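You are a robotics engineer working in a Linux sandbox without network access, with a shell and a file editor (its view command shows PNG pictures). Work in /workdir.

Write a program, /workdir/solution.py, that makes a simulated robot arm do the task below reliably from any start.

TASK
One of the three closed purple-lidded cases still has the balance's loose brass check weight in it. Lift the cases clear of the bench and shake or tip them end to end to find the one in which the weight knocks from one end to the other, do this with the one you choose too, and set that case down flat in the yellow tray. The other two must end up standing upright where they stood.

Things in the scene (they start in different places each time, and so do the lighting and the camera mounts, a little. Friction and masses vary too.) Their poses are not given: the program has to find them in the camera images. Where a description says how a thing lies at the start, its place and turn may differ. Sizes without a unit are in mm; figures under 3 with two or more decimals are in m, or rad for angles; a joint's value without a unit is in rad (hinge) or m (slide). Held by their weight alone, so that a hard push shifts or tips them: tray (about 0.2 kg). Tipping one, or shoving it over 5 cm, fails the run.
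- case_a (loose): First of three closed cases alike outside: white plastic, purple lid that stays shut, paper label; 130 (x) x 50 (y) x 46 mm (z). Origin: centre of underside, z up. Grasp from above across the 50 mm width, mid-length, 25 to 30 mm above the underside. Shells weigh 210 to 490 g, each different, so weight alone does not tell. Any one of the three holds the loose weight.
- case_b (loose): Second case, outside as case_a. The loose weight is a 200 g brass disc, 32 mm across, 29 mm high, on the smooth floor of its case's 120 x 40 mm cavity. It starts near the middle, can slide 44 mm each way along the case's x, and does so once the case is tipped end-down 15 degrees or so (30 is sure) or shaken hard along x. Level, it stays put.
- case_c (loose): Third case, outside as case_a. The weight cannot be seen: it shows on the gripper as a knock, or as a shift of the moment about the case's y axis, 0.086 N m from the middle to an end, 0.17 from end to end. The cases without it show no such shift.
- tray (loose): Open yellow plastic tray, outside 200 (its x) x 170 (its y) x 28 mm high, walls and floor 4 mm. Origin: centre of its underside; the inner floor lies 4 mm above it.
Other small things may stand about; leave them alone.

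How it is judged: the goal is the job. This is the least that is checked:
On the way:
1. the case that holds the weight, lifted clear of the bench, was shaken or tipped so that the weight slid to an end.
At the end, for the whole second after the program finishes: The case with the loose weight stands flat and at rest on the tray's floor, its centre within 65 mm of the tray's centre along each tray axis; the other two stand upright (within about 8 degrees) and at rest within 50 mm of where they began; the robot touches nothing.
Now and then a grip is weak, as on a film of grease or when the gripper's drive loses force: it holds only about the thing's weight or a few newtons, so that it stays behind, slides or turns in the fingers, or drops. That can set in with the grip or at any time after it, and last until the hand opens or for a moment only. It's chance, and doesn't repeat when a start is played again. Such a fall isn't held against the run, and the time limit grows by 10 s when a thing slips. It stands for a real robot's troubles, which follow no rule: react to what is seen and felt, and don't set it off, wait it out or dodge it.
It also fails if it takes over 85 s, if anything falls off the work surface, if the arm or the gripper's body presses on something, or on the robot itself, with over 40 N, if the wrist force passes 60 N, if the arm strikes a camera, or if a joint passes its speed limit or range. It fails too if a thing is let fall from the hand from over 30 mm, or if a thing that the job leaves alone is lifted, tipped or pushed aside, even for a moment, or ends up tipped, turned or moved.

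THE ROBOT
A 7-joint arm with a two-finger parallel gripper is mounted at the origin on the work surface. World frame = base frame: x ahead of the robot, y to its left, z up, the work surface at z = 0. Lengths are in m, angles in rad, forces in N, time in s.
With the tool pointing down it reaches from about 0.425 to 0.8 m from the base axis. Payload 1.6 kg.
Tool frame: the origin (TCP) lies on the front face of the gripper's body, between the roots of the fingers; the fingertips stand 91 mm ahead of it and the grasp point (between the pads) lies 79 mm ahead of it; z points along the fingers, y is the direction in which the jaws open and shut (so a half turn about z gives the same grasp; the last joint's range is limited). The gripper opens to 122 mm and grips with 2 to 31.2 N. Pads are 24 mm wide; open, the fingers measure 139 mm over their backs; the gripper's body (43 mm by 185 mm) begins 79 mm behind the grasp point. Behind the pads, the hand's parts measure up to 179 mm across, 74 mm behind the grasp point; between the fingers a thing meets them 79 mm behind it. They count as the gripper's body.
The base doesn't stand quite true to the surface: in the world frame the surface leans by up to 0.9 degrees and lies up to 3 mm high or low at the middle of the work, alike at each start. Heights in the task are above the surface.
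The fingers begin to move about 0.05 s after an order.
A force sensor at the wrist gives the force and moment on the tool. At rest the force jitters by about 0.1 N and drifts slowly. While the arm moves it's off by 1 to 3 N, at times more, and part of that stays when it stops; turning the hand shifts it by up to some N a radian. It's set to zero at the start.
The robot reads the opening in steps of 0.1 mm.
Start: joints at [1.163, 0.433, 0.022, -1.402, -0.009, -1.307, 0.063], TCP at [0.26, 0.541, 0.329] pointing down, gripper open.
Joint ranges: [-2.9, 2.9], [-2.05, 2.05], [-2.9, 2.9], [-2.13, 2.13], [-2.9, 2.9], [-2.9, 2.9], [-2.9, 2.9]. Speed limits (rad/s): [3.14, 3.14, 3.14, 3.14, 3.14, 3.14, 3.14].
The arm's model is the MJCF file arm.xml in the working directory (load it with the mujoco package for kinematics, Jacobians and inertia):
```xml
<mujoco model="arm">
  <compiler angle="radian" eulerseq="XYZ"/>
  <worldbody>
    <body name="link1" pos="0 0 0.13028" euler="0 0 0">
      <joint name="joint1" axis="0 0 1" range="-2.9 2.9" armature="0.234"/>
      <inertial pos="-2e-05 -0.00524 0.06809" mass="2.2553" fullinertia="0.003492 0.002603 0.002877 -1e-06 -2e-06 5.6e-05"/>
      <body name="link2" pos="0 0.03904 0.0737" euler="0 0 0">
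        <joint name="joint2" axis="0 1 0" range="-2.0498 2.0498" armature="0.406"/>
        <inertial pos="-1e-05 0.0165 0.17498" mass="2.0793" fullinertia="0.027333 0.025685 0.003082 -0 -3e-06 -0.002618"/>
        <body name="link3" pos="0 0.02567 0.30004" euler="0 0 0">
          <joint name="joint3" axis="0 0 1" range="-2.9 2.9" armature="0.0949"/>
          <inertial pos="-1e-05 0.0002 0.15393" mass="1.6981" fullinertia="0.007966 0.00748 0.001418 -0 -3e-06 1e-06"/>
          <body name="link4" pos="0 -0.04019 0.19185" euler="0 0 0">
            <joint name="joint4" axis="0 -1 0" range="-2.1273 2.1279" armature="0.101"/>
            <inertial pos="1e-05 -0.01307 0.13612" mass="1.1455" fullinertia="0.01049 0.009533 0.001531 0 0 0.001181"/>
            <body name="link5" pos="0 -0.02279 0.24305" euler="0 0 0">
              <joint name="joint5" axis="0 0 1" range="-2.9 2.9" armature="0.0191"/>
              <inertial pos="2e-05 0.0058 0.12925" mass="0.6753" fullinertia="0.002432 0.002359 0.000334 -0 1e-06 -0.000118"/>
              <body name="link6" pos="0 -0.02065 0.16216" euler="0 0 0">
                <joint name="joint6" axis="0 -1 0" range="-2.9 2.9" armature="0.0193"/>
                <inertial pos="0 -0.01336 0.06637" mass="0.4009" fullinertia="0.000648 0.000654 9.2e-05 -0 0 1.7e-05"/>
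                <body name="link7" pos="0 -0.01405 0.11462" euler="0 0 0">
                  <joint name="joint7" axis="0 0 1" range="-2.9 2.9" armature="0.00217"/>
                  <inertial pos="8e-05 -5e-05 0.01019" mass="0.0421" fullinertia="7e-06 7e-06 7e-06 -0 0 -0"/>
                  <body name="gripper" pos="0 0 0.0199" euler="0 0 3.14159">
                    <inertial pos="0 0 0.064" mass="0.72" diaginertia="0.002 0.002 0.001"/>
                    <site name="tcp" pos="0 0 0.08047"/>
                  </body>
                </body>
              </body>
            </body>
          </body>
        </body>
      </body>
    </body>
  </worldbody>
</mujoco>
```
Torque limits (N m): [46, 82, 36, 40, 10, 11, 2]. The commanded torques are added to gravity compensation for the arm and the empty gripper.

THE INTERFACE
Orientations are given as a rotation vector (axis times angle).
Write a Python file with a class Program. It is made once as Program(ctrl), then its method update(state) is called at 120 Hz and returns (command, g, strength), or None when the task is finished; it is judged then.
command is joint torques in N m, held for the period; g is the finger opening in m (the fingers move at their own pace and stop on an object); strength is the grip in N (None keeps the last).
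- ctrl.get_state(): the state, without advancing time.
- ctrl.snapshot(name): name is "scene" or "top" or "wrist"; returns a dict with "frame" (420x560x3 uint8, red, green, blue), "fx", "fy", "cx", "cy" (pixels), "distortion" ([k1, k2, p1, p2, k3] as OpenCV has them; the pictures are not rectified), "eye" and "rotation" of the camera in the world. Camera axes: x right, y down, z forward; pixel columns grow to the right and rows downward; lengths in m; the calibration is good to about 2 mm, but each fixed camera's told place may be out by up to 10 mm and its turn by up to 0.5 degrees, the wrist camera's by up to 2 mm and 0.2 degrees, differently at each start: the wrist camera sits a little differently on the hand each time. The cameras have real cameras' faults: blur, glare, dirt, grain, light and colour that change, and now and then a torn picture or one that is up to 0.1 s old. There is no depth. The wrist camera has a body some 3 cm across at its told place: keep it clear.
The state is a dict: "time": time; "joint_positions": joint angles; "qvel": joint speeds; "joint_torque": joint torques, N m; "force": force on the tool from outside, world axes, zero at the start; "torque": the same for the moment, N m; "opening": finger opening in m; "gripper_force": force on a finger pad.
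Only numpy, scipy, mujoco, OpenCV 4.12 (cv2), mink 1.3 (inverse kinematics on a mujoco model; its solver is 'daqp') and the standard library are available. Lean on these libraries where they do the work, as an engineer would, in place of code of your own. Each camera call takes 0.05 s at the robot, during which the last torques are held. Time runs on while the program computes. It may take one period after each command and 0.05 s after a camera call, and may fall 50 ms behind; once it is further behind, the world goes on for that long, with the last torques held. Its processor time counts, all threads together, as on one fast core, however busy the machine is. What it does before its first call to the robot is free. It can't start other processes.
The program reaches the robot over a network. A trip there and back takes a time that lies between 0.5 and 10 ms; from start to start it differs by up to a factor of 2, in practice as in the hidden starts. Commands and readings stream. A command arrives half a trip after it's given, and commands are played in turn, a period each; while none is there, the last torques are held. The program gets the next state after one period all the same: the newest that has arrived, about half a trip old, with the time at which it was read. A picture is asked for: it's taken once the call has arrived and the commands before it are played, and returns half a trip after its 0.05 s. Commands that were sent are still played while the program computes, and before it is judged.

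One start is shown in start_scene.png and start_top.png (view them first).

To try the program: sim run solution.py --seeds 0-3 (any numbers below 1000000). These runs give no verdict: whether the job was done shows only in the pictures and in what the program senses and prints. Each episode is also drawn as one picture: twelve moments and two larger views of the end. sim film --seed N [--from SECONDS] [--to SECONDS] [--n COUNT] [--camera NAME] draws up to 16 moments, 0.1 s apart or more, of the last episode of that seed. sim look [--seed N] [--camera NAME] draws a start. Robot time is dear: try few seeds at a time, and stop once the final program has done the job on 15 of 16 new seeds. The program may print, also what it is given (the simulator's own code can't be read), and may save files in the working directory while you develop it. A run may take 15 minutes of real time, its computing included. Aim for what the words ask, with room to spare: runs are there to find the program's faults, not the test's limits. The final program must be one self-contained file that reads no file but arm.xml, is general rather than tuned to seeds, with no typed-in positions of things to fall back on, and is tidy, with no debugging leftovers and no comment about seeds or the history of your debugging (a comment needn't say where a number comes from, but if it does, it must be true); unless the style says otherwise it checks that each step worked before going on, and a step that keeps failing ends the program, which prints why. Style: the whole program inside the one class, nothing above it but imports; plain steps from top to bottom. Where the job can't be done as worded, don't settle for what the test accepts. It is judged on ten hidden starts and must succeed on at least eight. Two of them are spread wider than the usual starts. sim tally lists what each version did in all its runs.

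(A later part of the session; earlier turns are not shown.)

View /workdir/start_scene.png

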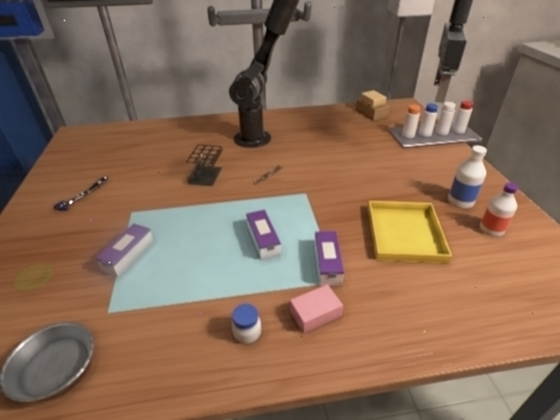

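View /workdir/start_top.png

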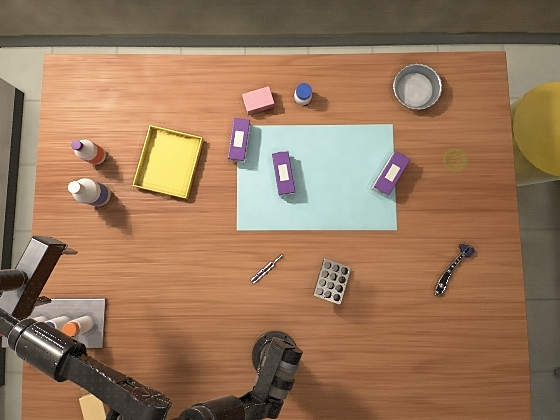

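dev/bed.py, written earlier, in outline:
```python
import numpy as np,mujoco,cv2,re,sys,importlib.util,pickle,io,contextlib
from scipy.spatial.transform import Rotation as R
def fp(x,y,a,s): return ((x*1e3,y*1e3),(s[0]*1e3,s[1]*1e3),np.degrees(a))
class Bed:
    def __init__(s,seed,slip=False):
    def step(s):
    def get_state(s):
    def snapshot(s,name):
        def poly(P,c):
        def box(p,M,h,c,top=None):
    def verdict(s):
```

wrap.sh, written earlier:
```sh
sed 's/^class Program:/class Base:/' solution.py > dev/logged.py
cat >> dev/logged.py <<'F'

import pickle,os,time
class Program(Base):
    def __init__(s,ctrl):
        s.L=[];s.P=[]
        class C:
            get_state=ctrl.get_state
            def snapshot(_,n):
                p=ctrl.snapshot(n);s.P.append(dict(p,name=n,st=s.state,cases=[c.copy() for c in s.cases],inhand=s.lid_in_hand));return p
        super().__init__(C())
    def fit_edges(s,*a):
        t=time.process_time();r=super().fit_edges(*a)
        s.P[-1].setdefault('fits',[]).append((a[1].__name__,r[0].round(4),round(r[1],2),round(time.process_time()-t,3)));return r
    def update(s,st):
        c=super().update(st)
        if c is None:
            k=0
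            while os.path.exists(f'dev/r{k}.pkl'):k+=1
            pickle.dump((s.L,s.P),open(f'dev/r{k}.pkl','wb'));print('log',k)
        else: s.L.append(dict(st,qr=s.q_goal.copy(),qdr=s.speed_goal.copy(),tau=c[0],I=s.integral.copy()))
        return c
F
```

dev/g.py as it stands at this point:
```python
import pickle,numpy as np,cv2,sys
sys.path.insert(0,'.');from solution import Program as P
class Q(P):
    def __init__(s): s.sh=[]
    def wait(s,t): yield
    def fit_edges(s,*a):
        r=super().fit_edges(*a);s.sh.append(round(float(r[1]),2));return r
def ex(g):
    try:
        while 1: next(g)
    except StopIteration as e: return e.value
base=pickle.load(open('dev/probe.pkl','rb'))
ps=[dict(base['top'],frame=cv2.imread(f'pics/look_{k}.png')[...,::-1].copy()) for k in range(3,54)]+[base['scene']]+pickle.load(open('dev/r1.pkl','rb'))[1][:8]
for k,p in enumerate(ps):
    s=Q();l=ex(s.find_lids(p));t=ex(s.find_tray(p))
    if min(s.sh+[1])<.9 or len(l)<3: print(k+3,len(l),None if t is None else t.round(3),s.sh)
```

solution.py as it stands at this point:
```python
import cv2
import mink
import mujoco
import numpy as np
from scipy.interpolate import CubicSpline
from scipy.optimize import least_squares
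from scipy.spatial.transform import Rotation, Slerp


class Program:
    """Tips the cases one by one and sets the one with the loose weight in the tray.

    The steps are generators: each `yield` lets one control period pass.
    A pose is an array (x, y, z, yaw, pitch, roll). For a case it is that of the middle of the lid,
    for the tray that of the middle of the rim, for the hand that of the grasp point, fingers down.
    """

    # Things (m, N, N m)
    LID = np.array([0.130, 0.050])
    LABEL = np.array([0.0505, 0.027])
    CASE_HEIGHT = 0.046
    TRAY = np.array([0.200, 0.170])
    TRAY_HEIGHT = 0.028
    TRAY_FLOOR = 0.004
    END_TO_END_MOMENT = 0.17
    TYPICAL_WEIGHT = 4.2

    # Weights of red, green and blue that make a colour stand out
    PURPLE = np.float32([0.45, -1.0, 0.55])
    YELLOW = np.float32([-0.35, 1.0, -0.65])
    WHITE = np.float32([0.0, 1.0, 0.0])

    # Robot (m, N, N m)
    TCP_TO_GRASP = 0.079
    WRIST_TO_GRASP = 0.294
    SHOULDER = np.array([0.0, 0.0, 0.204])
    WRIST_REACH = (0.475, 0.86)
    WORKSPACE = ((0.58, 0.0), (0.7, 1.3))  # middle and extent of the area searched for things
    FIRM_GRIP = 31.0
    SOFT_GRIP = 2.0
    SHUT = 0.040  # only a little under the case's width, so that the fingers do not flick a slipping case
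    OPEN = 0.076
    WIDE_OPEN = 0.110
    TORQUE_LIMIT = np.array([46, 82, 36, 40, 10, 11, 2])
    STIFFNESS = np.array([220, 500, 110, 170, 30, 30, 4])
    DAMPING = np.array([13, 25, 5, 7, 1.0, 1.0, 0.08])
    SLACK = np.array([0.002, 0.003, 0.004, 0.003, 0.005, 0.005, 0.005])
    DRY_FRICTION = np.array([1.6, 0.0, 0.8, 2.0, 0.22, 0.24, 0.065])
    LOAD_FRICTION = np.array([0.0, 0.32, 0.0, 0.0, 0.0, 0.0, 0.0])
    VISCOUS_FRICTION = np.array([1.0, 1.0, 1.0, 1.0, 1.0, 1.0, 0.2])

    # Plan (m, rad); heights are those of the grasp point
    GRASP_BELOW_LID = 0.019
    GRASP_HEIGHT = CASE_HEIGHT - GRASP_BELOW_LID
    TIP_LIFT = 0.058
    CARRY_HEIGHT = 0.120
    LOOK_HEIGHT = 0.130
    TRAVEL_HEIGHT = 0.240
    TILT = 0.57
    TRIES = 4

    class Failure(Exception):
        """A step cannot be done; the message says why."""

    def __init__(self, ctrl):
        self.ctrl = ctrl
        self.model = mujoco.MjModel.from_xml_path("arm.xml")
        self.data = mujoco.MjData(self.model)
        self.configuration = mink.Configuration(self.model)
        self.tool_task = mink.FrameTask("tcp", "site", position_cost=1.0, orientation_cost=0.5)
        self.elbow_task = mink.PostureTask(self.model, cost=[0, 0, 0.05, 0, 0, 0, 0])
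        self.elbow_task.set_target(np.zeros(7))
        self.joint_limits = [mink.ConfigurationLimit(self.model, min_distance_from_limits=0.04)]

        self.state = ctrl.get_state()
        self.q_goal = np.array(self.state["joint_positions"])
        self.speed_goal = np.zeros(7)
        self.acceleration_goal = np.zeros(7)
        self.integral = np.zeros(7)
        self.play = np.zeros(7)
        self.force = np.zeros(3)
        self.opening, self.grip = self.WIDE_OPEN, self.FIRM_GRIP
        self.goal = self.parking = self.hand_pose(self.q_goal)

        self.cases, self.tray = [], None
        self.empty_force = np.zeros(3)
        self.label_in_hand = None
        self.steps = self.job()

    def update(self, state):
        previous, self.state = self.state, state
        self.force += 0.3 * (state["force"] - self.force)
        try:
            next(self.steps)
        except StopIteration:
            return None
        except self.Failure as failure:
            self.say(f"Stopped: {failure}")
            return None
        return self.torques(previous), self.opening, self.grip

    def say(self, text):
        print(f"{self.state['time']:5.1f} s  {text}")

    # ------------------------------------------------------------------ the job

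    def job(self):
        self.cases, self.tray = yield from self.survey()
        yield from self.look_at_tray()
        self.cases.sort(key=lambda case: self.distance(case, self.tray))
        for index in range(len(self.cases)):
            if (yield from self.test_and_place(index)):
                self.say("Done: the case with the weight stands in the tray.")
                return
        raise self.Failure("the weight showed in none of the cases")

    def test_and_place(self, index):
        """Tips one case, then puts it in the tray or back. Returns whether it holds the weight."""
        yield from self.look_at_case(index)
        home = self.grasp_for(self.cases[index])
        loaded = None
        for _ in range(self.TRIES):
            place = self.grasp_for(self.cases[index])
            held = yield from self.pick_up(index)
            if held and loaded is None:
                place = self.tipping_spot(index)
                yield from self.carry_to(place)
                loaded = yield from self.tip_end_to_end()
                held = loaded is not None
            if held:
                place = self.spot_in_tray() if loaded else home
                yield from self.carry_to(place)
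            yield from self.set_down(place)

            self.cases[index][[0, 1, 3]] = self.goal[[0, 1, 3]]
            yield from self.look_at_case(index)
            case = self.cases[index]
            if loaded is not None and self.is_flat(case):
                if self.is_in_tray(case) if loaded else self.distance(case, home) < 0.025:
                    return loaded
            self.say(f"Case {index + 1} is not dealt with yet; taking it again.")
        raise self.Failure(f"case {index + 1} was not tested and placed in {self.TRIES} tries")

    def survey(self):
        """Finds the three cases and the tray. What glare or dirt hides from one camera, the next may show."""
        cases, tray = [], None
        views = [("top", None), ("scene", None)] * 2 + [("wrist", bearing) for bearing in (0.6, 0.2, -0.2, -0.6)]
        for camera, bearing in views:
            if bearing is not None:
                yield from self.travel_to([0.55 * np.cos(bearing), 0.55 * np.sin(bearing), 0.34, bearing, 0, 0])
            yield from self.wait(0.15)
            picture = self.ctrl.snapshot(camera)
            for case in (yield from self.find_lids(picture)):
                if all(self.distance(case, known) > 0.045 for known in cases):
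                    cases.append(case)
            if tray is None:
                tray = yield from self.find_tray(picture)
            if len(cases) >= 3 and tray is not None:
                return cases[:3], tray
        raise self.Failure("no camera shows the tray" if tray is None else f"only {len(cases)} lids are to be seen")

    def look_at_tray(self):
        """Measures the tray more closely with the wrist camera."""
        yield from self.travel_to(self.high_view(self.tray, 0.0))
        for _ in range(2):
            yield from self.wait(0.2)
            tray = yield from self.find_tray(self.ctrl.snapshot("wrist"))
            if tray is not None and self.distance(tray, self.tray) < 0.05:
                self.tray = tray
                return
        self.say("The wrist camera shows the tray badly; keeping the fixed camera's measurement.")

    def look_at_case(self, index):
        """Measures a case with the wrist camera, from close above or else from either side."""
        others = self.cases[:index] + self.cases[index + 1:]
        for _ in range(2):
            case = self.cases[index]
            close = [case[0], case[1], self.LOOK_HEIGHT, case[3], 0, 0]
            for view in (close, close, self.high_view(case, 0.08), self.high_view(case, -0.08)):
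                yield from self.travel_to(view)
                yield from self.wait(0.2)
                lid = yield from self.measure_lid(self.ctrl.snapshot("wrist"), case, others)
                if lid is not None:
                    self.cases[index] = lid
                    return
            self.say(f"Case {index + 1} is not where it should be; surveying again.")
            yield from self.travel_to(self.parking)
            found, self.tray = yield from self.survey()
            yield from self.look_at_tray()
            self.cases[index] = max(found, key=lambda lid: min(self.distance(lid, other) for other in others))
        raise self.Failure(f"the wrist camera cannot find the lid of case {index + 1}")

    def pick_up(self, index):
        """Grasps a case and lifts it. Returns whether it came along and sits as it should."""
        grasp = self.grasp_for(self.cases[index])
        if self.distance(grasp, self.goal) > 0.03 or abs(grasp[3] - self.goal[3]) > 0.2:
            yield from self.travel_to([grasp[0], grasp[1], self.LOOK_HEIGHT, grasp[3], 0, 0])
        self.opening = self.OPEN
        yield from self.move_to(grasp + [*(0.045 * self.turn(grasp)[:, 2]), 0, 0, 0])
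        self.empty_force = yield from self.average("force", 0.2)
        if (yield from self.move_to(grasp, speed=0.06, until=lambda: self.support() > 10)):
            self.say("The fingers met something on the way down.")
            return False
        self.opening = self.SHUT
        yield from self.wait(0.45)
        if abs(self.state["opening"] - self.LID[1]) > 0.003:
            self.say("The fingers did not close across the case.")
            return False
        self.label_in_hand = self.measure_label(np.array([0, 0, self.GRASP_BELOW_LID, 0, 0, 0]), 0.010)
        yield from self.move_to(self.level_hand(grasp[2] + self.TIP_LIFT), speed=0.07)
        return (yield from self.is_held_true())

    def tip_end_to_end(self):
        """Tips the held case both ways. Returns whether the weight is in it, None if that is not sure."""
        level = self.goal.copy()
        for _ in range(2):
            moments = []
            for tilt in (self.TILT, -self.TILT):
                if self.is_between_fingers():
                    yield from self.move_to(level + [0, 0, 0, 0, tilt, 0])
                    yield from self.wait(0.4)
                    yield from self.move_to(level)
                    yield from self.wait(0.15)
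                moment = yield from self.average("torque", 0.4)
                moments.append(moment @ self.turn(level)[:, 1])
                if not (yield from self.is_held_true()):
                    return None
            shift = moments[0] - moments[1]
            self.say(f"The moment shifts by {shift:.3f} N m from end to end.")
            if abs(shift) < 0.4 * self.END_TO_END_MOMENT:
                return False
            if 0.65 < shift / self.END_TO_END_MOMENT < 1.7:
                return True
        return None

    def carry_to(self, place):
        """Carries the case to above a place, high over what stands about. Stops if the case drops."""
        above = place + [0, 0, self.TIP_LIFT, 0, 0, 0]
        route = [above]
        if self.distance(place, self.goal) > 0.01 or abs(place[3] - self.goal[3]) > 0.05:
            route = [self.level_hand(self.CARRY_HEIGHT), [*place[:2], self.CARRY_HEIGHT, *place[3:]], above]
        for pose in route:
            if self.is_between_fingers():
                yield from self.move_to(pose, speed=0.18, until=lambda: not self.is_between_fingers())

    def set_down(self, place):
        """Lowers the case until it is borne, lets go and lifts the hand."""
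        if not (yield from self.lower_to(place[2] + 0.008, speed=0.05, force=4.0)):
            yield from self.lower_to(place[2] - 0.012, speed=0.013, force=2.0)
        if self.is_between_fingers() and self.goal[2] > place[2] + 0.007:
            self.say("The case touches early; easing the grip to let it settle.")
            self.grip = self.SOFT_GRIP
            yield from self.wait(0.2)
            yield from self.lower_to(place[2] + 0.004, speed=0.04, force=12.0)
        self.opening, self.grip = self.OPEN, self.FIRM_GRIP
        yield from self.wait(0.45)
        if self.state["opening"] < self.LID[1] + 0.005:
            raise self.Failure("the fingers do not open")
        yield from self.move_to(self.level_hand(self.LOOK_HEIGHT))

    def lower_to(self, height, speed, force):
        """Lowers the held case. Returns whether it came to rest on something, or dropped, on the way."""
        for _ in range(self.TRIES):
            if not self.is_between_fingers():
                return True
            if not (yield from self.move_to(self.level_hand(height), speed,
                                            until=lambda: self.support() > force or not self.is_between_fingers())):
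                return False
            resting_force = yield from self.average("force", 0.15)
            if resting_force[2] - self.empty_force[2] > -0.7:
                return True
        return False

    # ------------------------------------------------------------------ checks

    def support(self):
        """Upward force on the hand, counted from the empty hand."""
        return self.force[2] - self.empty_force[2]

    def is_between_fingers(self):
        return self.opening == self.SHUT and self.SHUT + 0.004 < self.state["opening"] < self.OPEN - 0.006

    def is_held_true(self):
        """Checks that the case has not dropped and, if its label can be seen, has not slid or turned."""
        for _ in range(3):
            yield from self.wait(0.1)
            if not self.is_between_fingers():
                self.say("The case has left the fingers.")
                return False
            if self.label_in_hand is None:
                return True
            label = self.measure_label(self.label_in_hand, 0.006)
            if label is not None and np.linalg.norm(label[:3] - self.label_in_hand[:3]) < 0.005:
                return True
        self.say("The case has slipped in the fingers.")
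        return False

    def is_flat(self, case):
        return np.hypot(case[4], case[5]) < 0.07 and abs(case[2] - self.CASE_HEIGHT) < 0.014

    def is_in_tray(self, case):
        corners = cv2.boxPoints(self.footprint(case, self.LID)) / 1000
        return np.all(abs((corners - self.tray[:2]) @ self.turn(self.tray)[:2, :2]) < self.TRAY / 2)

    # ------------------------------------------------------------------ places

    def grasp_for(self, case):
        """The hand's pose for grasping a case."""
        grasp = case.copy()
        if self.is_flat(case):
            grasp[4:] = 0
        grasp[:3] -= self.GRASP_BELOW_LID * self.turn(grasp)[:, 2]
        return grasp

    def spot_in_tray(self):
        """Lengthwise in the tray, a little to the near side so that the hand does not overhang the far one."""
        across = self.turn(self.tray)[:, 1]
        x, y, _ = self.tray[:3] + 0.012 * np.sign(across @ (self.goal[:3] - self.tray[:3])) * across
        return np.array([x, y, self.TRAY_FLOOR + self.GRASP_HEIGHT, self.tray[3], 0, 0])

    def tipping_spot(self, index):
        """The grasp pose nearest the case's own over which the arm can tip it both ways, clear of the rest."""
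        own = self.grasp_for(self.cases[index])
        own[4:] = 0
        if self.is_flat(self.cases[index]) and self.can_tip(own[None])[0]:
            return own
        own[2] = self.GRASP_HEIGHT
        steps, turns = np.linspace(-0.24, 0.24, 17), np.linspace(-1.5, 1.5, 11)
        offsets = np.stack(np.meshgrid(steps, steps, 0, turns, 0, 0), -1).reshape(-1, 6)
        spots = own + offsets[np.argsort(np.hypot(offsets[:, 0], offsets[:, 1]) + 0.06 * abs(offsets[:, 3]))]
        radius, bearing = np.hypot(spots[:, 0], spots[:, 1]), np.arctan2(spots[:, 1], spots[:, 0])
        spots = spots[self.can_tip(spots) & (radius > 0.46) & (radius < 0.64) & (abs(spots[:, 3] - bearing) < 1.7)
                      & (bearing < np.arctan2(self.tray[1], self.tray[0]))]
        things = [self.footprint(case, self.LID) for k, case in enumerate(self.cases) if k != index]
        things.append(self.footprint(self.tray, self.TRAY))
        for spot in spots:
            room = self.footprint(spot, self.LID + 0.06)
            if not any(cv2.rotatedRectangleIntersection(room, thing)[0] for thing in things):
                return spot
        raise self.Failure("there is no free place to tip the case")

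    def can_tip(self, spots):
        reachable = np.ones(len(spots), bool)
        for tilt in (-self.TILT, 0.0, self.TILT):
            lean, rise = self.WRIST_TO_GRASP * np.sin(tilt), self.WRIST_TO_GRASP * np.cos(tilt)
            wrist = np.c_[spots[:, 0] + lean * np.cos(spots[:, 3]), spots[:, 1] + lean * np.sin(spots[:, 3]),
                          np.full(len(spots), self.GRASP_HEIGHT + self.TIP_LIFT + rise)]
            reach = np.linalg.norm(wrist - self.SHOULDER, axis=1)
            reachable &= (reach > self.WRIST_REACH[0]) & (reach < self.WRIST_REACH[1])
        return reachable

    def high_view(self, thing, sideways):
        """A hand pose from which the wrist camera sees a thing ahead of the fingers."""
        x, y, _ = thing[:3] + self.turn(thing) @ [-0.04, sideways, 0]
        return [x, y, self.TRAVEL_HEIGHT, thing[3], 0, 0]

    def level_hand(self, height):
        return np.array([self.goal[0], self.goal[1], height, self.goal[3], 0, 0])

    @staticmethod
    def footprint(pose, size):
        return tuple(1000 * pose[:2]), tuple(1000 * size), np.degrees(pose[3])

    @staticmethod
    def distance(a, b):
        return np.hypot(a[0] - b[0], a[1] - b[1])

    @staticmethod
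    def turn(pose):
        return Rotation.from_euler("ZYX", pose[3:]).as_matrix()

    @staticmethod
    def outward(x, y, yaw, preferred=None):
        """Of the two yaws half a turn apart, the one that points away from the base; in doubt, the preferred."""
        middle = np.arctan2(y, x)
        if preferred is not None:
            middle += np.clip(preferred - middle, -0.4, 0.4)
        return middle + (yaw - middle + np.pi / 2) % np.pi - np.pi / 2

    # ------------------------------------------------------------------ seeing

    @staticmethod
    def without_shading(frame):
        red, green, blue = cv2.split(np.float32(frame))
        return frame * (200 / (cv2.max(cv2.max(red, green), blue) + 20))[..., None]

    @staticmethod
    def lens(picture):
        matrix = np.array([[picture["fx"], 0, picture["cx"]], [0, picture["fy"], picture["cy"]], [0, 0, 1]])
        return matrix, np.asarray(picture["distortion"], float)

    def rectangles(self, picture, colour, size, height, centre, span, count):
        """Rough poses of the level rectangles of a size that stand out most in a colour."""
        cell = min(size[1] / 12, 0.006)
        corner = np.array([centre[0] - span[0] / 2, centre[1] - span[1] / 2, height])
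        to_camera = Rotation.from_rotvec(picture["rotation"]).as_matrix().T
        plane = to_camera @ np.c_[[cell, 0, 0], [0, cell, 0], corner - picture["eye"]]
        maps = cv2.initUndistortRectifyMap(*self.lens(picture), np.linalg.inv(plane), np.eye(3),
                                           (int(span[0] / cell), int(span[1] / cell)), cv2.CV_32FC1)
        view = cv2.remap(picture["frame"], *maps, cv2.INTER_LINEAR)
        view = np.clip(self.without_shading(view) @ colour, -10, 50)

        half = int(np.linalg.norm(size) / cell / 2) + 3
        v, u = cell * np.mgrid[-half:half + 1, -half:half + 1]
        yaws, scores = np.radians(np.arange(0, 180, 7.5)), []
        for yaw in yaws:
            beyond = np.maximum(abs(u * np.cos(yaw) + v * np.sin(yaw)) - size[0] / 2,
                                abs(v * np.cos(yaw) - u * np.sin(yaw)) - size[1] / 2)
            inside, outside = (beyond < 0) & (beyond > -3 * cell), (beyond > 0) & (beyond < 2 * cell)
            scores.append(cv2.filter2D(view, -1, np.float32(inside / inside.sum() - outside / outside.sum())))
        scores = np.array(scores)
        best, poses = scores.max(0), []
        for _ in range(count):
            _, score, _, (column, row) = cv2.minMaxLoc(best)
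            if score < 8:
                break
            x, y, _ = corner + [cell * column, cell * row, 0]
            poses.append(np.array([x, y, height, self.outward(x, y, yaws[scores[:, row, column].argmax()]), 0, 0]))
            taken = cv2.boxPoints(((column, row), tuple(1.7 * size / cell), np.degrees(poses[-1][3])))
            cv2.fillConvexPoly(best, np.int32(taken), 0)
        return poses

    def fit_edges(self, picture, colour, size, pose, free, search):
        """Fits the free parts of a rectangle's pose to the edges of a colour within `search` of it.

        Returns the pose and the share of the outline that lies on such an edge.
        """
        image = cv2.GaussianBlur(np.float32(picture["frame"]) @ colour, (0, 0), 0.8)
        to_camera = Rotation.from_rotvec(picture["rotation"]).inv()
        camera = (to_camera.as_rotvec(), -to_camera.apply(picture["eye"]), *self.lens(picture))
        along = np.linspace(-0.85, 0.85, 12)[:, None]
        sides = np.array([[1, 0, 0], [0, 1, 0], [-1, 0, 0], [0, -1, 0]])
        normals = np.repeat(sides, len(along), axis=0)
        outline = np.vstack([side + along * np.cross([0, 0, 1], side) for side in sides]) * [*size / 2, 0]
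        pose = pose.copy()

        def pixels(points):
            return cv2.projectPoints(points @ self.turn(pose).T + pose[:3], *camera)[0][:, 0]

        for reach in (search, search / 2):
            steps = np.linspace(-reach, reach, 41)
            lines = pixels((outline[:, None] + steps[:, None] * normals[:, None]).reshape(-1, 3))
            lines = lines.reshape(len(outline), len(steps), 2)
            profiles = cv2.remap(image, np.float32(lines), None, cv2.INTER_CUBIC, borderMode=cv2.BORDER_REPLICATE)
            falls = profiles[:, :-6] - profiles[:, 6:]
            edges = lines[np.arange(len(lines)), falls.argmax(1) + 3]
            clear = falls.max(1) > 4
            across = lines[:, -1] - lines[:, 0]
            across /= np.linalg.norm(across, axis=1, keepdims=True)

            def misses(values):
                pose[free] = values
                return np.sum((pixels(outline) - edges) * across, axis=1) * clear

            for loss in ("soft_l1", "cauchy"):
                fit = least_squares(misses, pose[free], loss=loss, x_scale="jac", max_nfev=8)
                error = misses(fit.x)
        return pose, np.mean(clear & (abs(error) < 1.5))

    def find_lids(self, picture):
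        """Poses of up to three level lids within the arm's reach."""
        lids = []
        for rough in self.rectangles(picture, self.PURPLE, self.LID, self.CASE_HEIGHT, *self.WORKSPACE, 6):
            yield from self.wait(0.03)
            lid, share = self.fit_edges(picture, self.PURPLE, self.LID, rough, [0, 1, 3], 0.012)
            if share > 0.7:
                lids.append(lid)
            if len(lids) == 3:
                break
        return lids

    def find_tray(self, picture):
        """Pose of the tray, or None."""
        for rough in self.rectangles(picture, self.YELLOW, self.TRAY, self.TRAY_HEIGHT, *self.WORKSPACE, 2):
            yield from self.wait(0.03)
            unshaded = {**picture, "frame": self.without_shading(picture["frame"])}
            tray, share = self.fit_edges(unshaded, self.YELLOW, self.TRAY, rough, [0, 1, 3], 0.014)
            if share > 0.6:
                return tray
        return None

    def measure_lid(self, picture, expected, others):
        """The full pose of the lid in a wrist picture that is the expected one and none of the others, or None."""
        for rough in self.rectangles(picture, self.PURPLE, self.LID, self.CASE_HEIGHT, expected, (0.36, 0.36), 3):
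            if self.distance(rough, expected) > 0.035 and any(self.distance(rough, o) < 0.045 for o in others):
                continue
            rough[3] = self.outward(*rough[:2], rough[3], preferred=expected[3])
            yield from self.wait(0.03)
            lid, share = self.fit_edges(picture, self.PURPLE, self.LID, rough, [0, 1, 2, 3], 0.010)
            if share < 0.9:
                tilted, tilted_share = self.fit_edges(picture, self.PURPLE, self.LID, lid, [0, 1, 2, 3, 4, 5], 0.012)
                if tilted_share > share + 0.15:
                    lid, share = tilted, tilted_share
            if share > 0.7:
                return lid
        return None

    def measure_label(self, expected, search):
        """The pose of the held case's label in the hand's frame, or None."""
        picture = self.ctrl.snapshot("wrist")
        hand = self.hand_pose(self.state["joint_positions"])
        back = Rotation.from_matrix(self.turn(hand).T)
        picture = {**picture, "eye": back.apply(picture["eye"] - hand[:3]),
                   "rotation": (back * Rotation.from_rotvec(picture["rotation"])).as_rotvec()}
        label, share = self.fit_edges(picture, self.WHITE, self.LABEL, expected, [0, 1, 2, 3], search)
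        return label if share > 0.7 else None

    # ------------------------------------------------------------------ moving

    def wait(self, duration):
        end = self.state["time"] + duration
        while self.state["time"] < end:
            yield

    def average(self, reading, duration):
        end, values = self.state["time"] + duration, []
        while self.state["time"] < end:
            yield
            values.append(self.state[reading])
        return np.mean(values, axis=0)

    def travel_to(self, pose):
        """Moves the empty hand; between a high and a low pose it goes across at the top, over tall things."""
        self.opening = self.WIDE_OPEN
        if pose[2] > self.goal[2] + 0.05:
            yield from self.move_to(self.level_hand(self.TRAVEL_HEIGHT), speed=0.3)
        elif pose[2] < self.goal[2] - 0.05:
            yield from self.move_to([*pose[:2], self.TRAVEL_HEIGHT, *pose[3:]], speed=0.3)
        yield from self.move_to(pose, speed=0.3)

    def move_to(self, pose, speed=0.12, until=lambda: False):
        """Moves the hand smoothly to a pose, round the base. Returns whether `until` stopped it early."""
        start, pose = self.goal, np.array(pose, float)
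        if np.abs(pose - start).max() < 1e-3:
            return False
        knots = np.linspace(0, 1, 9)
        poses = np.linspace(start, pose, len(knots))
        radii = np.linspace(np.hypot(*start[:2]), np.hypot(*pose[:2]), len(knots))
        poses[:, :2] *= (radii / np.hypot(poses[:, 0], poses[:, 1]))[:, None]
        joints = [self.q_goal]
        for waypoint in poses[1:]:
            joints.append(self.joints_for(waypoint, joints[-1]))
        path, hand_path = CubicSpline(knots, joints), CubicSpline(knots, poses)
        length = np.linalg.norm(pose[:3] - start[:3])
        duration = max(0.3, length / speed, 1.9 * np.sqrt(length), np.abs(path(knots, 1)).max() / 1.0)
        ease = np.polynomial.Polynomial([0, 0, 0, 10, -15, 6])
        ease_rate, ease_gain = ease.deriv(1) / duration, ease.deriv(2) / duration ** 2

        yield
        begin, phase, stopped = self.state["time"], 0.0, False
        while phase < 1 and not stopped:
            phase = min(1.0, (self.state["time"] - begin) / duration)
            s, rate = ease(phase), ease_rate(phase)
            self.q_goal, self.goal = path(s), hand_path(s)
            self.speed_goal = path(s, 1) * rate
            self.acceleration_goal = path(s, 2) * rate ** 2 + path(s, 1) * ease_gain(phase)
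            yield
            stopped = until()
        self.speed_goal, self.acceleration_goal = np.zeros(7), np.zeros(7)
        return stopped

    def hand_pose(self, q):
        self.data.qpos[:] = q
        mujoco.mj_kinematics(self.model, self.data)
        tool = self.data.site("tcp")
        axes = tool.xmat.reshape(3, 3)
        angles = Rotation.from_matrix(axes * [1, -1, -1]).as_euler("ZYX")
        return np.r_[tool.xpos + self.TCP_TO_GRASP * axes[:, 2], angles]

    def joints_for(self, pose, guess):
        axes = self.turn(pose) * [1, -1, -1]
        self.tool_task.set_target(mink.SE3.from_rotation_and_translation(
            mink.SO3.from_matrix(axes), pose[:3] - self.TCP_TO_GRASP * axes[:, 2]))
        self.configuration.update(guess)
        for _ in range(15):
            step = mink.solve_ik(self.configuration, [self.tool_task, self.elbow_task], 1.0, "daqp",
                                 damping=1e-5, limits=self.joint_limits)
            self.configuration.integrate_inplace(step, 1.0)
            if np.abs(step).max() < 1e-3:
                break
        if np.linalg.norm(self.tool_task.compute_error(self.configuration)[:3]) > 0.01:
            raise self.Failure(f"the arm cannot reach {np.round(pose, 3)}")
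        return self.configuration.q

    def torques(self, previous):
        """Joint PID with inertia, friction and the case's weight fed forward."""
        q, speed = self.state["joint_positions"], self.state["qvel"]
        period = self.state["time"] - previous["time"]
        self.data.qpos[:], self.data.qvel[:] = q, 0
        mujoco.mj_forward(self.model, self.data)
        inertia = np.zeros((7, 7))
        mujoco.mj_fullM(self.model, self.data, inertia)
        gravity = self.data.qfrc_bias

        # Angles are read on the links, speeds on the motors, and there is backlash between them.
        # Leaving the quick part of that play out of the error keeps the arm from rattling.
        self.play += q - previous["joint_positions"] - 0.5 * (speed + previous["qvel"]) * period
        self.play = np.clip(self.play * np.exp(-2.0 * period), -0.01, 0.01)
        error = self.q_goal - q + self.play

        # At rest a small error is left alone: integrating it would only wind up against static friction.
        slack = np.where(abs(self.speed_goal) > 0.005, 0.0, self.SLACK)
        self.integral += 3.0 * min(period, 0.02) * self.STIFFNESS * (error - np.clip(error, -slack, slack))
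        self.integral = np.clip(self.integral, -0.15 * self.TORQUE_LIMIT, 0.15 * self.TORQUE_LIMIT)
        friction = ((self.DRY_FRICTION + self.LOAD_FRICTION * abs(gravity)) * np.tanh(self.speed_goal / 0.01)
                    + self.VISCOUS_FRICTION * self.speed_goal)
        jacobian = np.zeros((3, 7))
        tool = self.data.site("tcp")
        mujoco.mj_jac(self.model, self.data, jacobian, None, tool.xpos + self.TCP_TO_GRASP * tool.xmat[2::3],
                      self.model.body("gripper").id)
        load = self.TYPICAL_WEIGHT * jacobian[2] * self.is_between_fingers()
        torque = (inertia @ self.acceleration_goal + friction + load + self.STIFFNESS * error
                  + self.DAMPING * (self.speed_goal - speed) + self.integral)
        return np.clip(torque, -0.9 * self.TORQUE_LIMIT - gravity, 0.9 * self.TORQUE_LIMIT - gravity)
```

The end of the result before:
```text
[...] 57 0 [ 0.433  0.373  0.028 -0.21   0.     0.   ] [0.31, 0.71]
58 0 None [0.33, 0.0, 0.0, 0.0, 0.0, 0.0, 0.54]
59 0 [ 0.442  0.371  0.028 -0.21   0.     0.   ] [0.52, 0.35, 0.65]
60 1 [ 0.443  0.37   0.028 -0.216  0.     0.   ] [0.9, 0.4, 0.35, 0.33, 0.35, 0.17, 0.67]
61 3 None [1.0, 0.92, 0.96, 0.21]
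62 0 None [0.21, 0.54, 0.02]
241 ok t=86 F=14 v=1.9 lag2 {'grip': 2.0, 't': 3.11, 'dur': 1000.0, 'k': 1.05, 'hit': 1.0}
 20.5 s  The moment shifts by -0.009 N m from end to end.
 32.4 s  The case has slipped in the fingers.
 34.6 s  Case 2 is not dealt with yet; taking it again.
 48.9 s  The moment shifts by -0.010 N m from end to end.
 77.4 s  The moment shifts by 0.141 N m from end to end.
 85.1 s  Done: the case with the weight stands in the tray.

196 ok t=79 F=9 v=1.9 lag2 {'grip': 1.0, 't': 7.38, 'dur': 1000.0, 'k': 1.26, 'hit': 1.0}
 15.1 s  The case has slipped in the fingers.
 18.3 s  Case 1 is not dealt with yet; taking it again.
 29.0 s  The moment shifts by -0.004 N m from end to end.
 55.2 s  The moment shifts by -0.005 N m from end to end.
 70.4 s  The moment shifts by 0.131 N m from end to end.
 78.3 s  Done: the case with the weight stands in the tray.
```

```bash
cd /workdir; export OMP_NUM_THREADS=1 OPENBLAS_NUM_THREADS=1; python - <<'E'
s=open('solution.py').read()
def rep(a,b):
    global s
    assert a in s,a
    s=s.replace(a,b)
a=s.index("    @staticmethod\n    def without_shading");b=s.index("    @staticmethod\n    def lens");s=s[:a]+s[b:]
rep('''        view = cv2.remap(picture["frame"], *maps, cv2.INTER_LINEAR)
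        view = np.clip(self.without_shading(view) @ colour, -10, 50)
''','''        view = np.float32(cv2.remap(picture["frame"], *maps, cv2.INTER_LINEAR))
        view = np.clip(view @ colour / (view.max(2) + 20), -0.05, 0.25)
''')
rep("score < 8","score < 0.04")
a=s.index("            beyond = np.max");b=s.index("        scores = np.array(scores)")
s=s[:a]+'''            along, across = u * np.cos(yaw) + v * np.sin(yaw), v * np.cos(yaw) - u * np.sin(yaw)
            beyond = np.maximum(abs(along) - size[0] / 2, abs(across) - size[1] / 2)
            inside = (along > 0) & (beyond < 0) & (beyond > -size[1] / 4)
            outside = (along > 0) & (beyond > 0) & (beyond < 2 * cell)
            one_end = np.float32(inside / inside.sum() - outside / outside.sum())
            ends = [cv2.filter2D(view, -1, kernel) for kernel in (one_end, cv2.flip(one_end, -1))]
            scores.append(np.minimum(*ends))
'''+s[b:]
rep("that stand out most in a colour.","that stand out most in a colour, at both ends.")
rep('''            if share > 0.7:
                lids.append(lid)''','''            _, label_share = self.fit_edges(picture, self.WHITE, self.LABEL, lid, [0, 1], 0.006)
            if share > 0.5 and share + label_share > 1.35:
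                lids.append(lid)''')
rep("*self.WORKSPACE, 6)","*self.WORKSPACE, 5)")
rep('''            unshaded = {**picture, "frame": self.without_shading(picture["frame"])}
''','')
rep("fit_edges(unshaded","fit_edges(picture")
rep('''def find_tray(self, picture):
        """Pose of the tray, or None."""''','''def find_tray(self, picture, least_share):
        """Pose of the tray if that share of its outline shows, or None."""''')
rep("if share > 0.6:","if share > least_share:")
rep("self.find_tray(picture)","self.find_tray(picture, 0.4)")
rep('self.find_tray(self.ctrl.snapshot("wrist"))','self.find_tray(self.ctrl.snapshot("wrist"), 0.65)')
open('solution.py','w').write(s)
E
sed -i 's/s.find_tray(p)/s.find_tray(p,.4)/' dev/g.py; python dev/g.py
cat > dev/tl.py <<'E'
import sys;sys.path.insert(0,'dev');import bed,numpy as np
open('dev/tl_sol.py','w').write(open('solution.py').read().replace("        ease = np","        self.say(f'move {pose.round(2)} {duration:.1f}')\n        ease = np"))
print(bed.run((int(sys.argv[1]),True,'dev/tl_sol.py'))[1])
E
python dev/tl.py 241 | tail -42
```

```text
4 0 [ 0.444  0.336  0.028 -0.212  0.     0.   ] [0.6]
21 3 [0.515 0.176 0.028 0.174 0.    0.   ] [1.0, 1.0, 1.0, 1.0, 1.0, 1.0, 0.52]
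33 2 [0.504 0.357 0.028 0.218 0.    0.   ] [1.0, 1.0, 1.0, 1.0, 0.35, 1.0, 1.0]
35 3 [0.438 0.394 0.028 0.258 0.    0.   ] [0.96, 1.0, 1.0, 1.0, 0.62, 1.0, 1.0]
41 3 [0.569 0.183 0.028 0.379 0.    0.   ] [1.0, 1.0, 1.0, 1.0, 1.0, 1.0, 0.48]
44 3 [0.488 0.358 0.028 1.516 0.    0.   ] [1.0, 1.0, 1.0, 1.0, 1.0, 1.0, 0.44]
50 3 [0.489 0.249 0.028 1.754 0.    0.   ] [1.0, 1.0, 1.0, 1.0, 1.0, 1.0, 0.48]
53 3 [ 0.505  0.265  0.028 -0.244  0.     0.   ] [0.98, 1.0, 1.0, 1.0, 1.0, 1.0, 0.46]
54 3 None [0.94, 1.0, 0.77, 1.0, 0.6, 1.0, 0.17]
55 0 [ 0.429  0.369  0.028 -0.209  0.     0.   ] [0.79]
56 0 None [0.31, 0.0, 0.0, 1.0, 0.0, 0.25, 0.17, 0.0]
57 0 [ 0.428  0.367  0.028 -0.2    0.     0.   ] [0.96]
58 0 None [0.33, 0.0, 0.0, 1.0, 0.0, 0.0, 0.21, 0.0]
59 0 [ 0.44   0.369  0.028 -0.212  0.     0.   ] [0.5, 0.21, 1.0]
60 1 [ 0.44   0.368  0.028 -0.217  0.     0.   ] [0.9, 1.0, 0.5, 1.0, 0.17, 0.08, 0.75]
61 3 None [1.0, 1.0, 0.92, 1.0, 0.96, 1.0, 0.21]
62 0 [ 0.439  0.371  0.028 -0.213  0.     0.   ] [1.0]
 28.8 s  move [ 0.59 -0.14  0.12 -0.6   0.    0.  ] 0.3
 29.2 s  move [ 0.59 -0.14  0.08 -0.6   0.    0.  ] 0.4
 29.5 s  move [ 0.59 -0.14  0.09 -0.6   0.57  0.  ] 0.8
 30.7 s  move [ 0.59 -0.14  0.09 -0.6   0.    0.  ] 0.8
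 32.4 s  The case has slipped in the fingers.
 32.4 s  move [ 0.59 -0.14  0.04 -0.6   0.    0.  ] 1.0
 33.6 s  move [ 0.59 -0.14  0.13 -0.6   0.    0.  ] 0.6
 34.6 s  Case 2 is not dealt with yet; taking it again.
 34.6 s  move [ 0.6  -0.14  0.07 -0.59  0.    0.  ] 0.5
 35.3 s  move [ 0.6  -0.14  0.03 -0.59  0.    0.  ] 0.8
 36.5 s  move [ 0.6  -0.14  0.09 -0.59  0.    0.  ] 0.8
 37.5 s  move [ 0.6  -0.14  0.09 -0.59  0.57  0.  ] 0.8
 38.8 s  move [ 0.6  -0.14  0.09 -0.59  0.    0.  ] 0.8
 40.2 s  move [ 0.6  -0.14  0.09 -0.59 -0.57  0.  ] 3.7
 44.4 s  move [ 0.6  -0.14  0.09 -0.59  0.    0.  ] 3.7
 48.9 s  The moment shifts by -0.004 N m from end to end.
 48.9 s  move [ 0.6  -0.14  0.12 -0.59  0.    0.  ] 0.3
 49.3 s  move [ 0.56 -0.14  0.12 -0.3   0.    0.  ] 0.4
 49.7 s  move [ 0.56 -0.14  0.09 -0.3   0.    0.  ] 0.3
 50.1 s  move [ 0.56 -0.14  0.04 -0.3   0.    0.  ] 1.0
 51.1 s  move [ 0.56 -0.14  0.02 -0.3   0.    0.  ] 1.5
 52.5 s  move [ 0.56 -0.14  0.13 -0.3   0.    0.  ] 0.9
 53.6 s  move [ 0.54 -0.25  0.13 -0.51  0.    0.  ] 0.6
 54.6 s  move [ 0.54 -0.24  0.07 -0.51  0.    0.  ] 0.5
 55.3 s  move [ 0.54 -0.24  0.03 -0.51  0.    0.  ] 0.7
 56.5 s  move [ 0.54 -0.24  0.09 -0.51  0.    0.  ] 0.8
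 57.5 s  move [ 0.54 -0.24  0.12 -0.51  0.    0.  ] 0.4
 58.0 s  move [ 0.57 -0.27  0.12 -0.51  0.    0.  ] 0.4
 58.4 s  move [ 0.57 -0.27  0.08 -0.51  0.    0.  ] 0.4
 58.7 s  move [ 0.57 -0.27  0.09 -0.51  0.57  0.  ] 0.8
 60.0 s  move [ 0.57 -0.27  0.09 -0.51  0.    0.  ] 0.8
 61.5 s  move [ 0.57 -0.27  0.09 -0.51 -0.57  0.  ] 7.3
 69.3 s  move [ 0.57 -0.27  0.09 -0.51  0.    0.  ] 7.3
 77.3 s  The moment shifts by 0.142 N m from end to end.
 77.3 s  move [ 0.57 -0.27  0.12 -0.51  0.    0.  ] 0.4
 77.7 s  move [0.5  0.29 0.12 0.21 0.   0.  ] 3.2
 80.9 s  move [0.5  0.29 0.09 0.21 0.   0.  ] 0.3
 81.3 s  move [0.5  0.29 0.04 0.21 0.   0.  ] 1.0
 82.3 s  move [0.5  0.29 0.02 0.21 0.   0.  ] 1.5
 83.8 s  move [0.5  0.29 0.13 0.21 0.   0.  ] 0.9
 84.9 s  Done: the case with the weight stands in the tray.
```

```bash
cd /workdir; export OMP_NUM_THREADS=1 OPENBLAS_NUM_THREADS=1; cat > dev/ik.py <<'E'
import sys,numpy as np,mink;sys.path.insert(0,'.');from solution import Program as P
np.set_printoptions(precision=2,suppress=True,linewidth=170)
class C:
    def get_state(s): return dict(time=0,joint_positions=np.array([1.163,.433,.022,-1.402,-.009,-1.307,.063]))
for c3,c5 in((.05,0),(.02,.01),(.02,.02),(.01,.02)):
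    s=P(C());s.elbow_task=mink.PostureTask(s.model,cost=[0,0,c3,0,c5,0,0]);s.elbow_task.set_target(np.zeros(7));D=[];Q=[];E=[]
    for r in np.arange(.43,.77,.015):
        for yaw in np.arange(-1.9,1.91,.1):
            p=np.array([r,0,.085,yaw,0,0])
            if not s.can_tip(p[None])[0]:continue
            q0=s.joints_for(p,s.joints_for(p,np.array([0,.6,0,-1.5,0,-1,-yaw])))
            for t in(.57,-.57):
                q=[q0]
                for k in np.linspace(0,1,9)[1:]: q.append(s.joints_for(p+[0,0,0,0,t*k,0],q[-1]))
                D.append(abs(np.diff(q,axis=0)).max()*8);Q.append(abs(q[-1]));E.append(abs(s.hand_pose(q[-1])-p-[0,0,0,0,t,0]))
    print(c3,c5,np.percentile(D,[50,90,100]),np.max(Q,0),np.max(E,0)*1e3)
E
python dev/ik.py; python -c "
import cv2,numpy as np
o=[]
for k,(x,y) in((41,(165,125)),(21,(175,135)),(53,(150,140)),(44,(115,150))):
    a=cv2.imread(f'pics/look_{k}.png')[y:y+100,x:x+100];f=np.float32(a[...,::-1])@np.float32([-.35,1,-.65])
    o.append(np.vstack([a,cv2.cvtColor(np.clip(f*3+40,0,255).astype('u1'),8)]))
cv2.imwrite('dev/m.png',cv2.resize(np.hstack(o),None,fx=4,fy=4,interpolation=0))"
```

View /workdir/dev/m.png

```text
0.05 0 [0.73 1.26 5.12] [0.42 1.15 0.1  2.09 1.23 1.94 2.51] [4.1  0.88 1.41 0.01 4.13 2.97]
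0.02 0.01 [0.68 1.08 2.26] [0.53 1.16 0.44 2.09 1.03 1.94 2.48] [0.34 0.17 0.5  0.   2.14 0.99]
0.02 0.02 [0.58 0.89 1.32] [0.81 1.18 0.67 2.07 0.68 1.94 2.4 ] [0.6  0.33 0.26 0.   2.85 1.67]
0.01 0.02 [0.73 0.97 2.1 ] [0.97 1.21 0.95 2.09 0.48 1.94 2.21] [1.71 0.33 0.28 0.   2.43 0.83]
```

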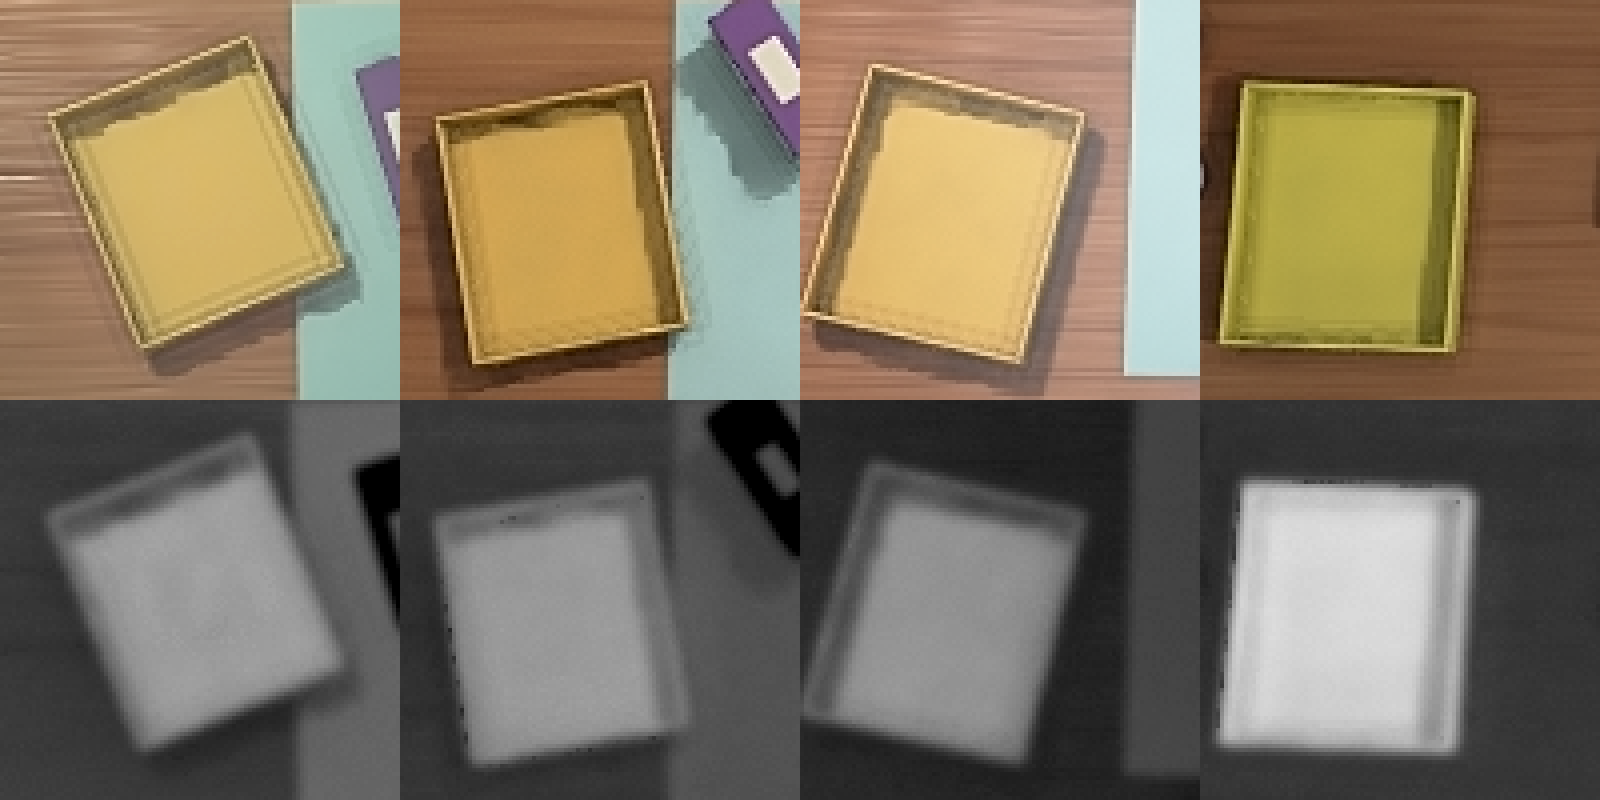

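```bash
cd /workdir; export OMP_NUM_THREADS=1 OPENBLAS_NUM_THREADS=1; python - <<'E'
s=open('solution.py').read()
def rep(a,b):
    global s
    assert a in s,a
    s=s.replace(a,b)
rep('''        self.elbow_task = mink.PostureTask(self.model, cost=[0, 0, 0.05, 0, 0, 0, 0])''','''        # Sharing sideways turns between joints 3 and 5 keeps the wrist calm when it is nearly straight.
        self.elbow_task = mink.PostureTask(self.model, cost=[0, 0, 0.02, 0, 0.02, 0, 0])''')
rep("elbow_task","posture_task")
rep("1.9 * np.sqrt(length), np.abs(path(knots, 1)).max() / 1.0)","1.9 * np.sqrt(length), abs(pose[4] - start[4]) / self.TILT_SPEED,\n                       np.abs(path(knots, 1)).max() / self.JOINT_SPEED)")
rep("    TRIES = 4\n","    TILT_SPEED = 0.6  # speeds are means over a move\n    JOINT_SPEED = 1.0\n    TRIES = 4\n")
rep("# Plan (m, rad)","# Plan (m, rad, s)")
a=s.index("    def find_tray(self");b=s.index("    def measure_lid")
s=s[:a]+'''    def find_tray(self, picture):
        """Pose of the tray, or None. Shadows in it mislead the rough search, so the fit starts from several poses."""
        best, best_share = None, 0.65
        for rough in self.rectangles(picture, self.YELLOW, self.TRAY, self.TRAY_HEIGHT, *self.WORKSPACE, 1):
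            for dx, dy, quarter in itertools.product((0, 0.014, -0.014), (0, 0.014, -0.014), (0, np.pi / 2)):
                yield from self.wait(0.02)
                start = rough + [dx, dy, 0, 0, 0, 0]
                start[3] = self.outward(*start[:2], rough[3] + quarter)
                tray, share = self.fit_edges(picture, self.YELLOW, self.TRAY, start, [0, 1, 3], 0.012)
                if share > best_share:
                    best, best_share = tray, share
                if share > 0.85:
                    break
        return best

'''+s[b:]
s="import itertools\n\n"+s
rep("self.find_tray(picture, 0.4)","self.find_tray(picture)")
rep('"wrist"), 0.65)','"wrist"))')
rep("falls.max(1) > 4","falls.max(1) > 2.5")
open('solution.py','w').write(s)
E
sed -i 's/s.find_tray(p,.4)/s.find_tray(p)/' dev/g.py; python dev/g.py;  python dev/bed.py 0-23; sh dev/wrap.sh; sim run dev/logged.py --seeds 39-42
```

```text
4 0 [ 0.444  0.335  0.028 -0.217  0.     0.   ] [0.77, 0.31, 0.79, 0.33, 0.81, 0.48, 0.81, 0.38, 0.71, 0.31, 0.88]
21 3 [0.515 0.176 0.028 0.177 0.    0.   ] [1.0, 1.0, 1.0, 1.0, 1.0, 1.0, 0.81, 0.44, 0.83, 0.33, 0.81, 0.52, 0.85]
44 3 [ 0.479  0.366  0.028 -0.019  0.     0.   ] [1.0, 1.0, 1.0, 1.0, 1.0, 1.0, 0.46, 0.88]
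50 3 [0.477 0.26  0.028 0.192 0.    0.   ] [1.0, 1.0, 1.0, 1.0, 1.0, 1.0, 0.46, 0.98]
54 3 [ 0.454  0.331  0.028 -0.123  0.     0.   ] [1.0, 1.0, 0.83, 1.0, 0.94, 1.0, 0.33, 0.46, 0.29, 0.48, 0.31, 0.23, 0.27, 0.67, 0.35, 0.52, 0.33, 0.52, 0.33, 0.0, 0.23, 0.44, 0.23, 0.0]
55 0 [ 0.428  0.367  0.028 -0.211  0.     0.   ] [0.98]
56 1 None [0.71, 1.0, 0.44, 1.0, 0.38, 0.17, 0.35, 0.19, 0.38, 0.44, 0.42, 0.46, 0.4, 0.58, 0.42, 0.58, 0.44, 0.56, 0.0, 0.19, 0.35, 0.42, 0.23, 0.35]
57 0 [ 0.429  0.367  0.028 -0.198  0.     0.   ] [0.96]
58 1 None [0.71, 1.0, 0.4, 1.0, 0.33, 0.04, 0.35, 0.21, 0.4, 0.4, 0.4, 0.46, 0.38, 0.58, 0.4, 0.58, 0.42, 0.54, 0.0, 0.23, 0.31, 0.44, 0.23, 0.38]
59 0 [ 0.44   0.369  0.028 -0.212  0.     0.   ] [0.5, 0.17, 1.0]
60 2 [ 0.439  0.366  0.028 -0.224  0.     0.   ] [0.9, 1.0, 0.52, 1.0, 0.19, 0.1, 0.77, 0.46, 0.6, 0.29, 0.79, 0.58, 0.75, 0.6, 0.6, 0.6, 0.77, 0.6, 0.77, 0.46, 0.77, 0.46, 0.83, 0.48]
61 3 None [1.0, 1.0, 0.92, 1.0, 0.96, 1.0, 0.19, 0.23, 0.31, 0.23, 0.21, 0.17, 0.1, 0.21, 0.06, 0.23, 0.1, 0.19, 0.23, 0.12, 0.0, 0.12, 0.17, 0.08]
62 0 [ 0.439  0.371  0.028 -0.213  0.     0.   ] [1.0]
0 ok t=21 F=7 v=1.9 lag1 {}
1 ok t=22 F=8 v=2.0 lag2 {}
2 ok t=36 F=8 v=1.9 lag3 {}
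3 ok t=39 F=9 v=1.9 lag1 {}
4 ok t=56 F=7 v=1.9 lag2 {}
5 ok t=21 F=8 v=1.3 lag3 {}
6 ok t=56 F=9 v=1.9 lag1 {}
7 ok t=36 F=7 v=1.8 lag2 {}
8 ok t=55 F=9 v=2.2 lag3 {}
9 ok t=51 F=9 v=1.9 lag1 {}
10 ok t=39 F=7 v=1.9 lag2 {}
11 ok t=20 F=9 v=1.9 lag3 {}
12 ok t=40 F=8 v=1.9 lag1 {}
13 ok t=21 F=9 v=2.0 lag2 {}
14 ok t=54 F=9 v=1.9 lag3 {}
15 ok t=38 F=7 v=1.9 lag1 {}
16 ok t=21 F=8 v=1.7 lag2 {}
17 ok t=38 F=9 v=2.2 lag3 {}
18 ok t=55 F=8 v=1.9 lag1 {}
19 ok t=38 F=9 v=2.0 lag2 {}
20 ok t=21 F=7 v=1.7 lag3 {}
21 ok t=35 F=7 v=1.9 lag1 {}
22 ok t=55 F=7 v=1.9 lag2 {}
23 ok t=19 F=10 v=1.9 lag3 {}
seed 39: ran (21.77 s, 0.21 s of it while the program computed)
  peaks (forces smoothed over 0.04 s; joint_speed as a share of its limit): {'wrist_N': 7.68, 'joint_speed': 0.6}
  printed:
     14.4 s  The moment shifts by 0.183 N m from end to end.
     20.4 s  Done: the case with the weight stands in the tray.
    log 2
seed 40: ran (39.49 s, 0.28 s of it while the program computed)
  peaks (forces smoothed over 0.04 s; joint_speed as a share of its limit): {'wrist_N': 8.43, 'joint_speed': 0.66}
  printed:
     14.1 s  The moment shifts by 0.002 N m from end to end.
     31.1 s  The moment shifts by 0.186 N m from end to end.
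     38.0 s  Done: the case with the weight stands in the tray.
    log 3
seed 41: ran (58.03 s, 0.31 s of it while the program computed)
  peaks (forces smoothed over 0.04 s; joint_speed as a share of its limit): {'wrist_N': 9.03, 'joint_speed': 0.61}
  printed:
     13.9 s  The moment shifts by 0.026 N m from end to end.
     22.8 s  The case has left the fingers.
     23.8 s  Case 2 is not dealt with yet; taking it again.
     32.9 s  The moment shifts by 0.004 N m from end to end.
     48.3 s  The moment shifts by 0.155 N m from end to end.
     56.6 s  Done: the case with the weight stands in the tray.
    log 5
seed 42: ran (56.55 s, 0.36 s of it while the program computed)
  peaks (forces smoothed over 0.04 s; joint_speed as a share of its limit): {'wrist_N': 6.31, 'joint_speed': 0.64}
  printed:
     14.5 s  The moment shifts by 0.011 N m from end to end.
     31.5 s  The moment shifts by 0.016 N m from end to end.
     46.6 s  The moment shifts by 0.191 N m from end to end.
     55.0 s  Done: the case with the weight stands in the tray.
    log 4
seed 39 drawn, picture: /workdir/pics/film_9_39.png
seed 40 drawn, picture: /workdir/pics/film_9_40.png
seed 41 drawn, picture: /workdir/pics/film_9_41.png
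seed 42 drawn, picture: /workdir/pics/film_9_42.png
4 run
```

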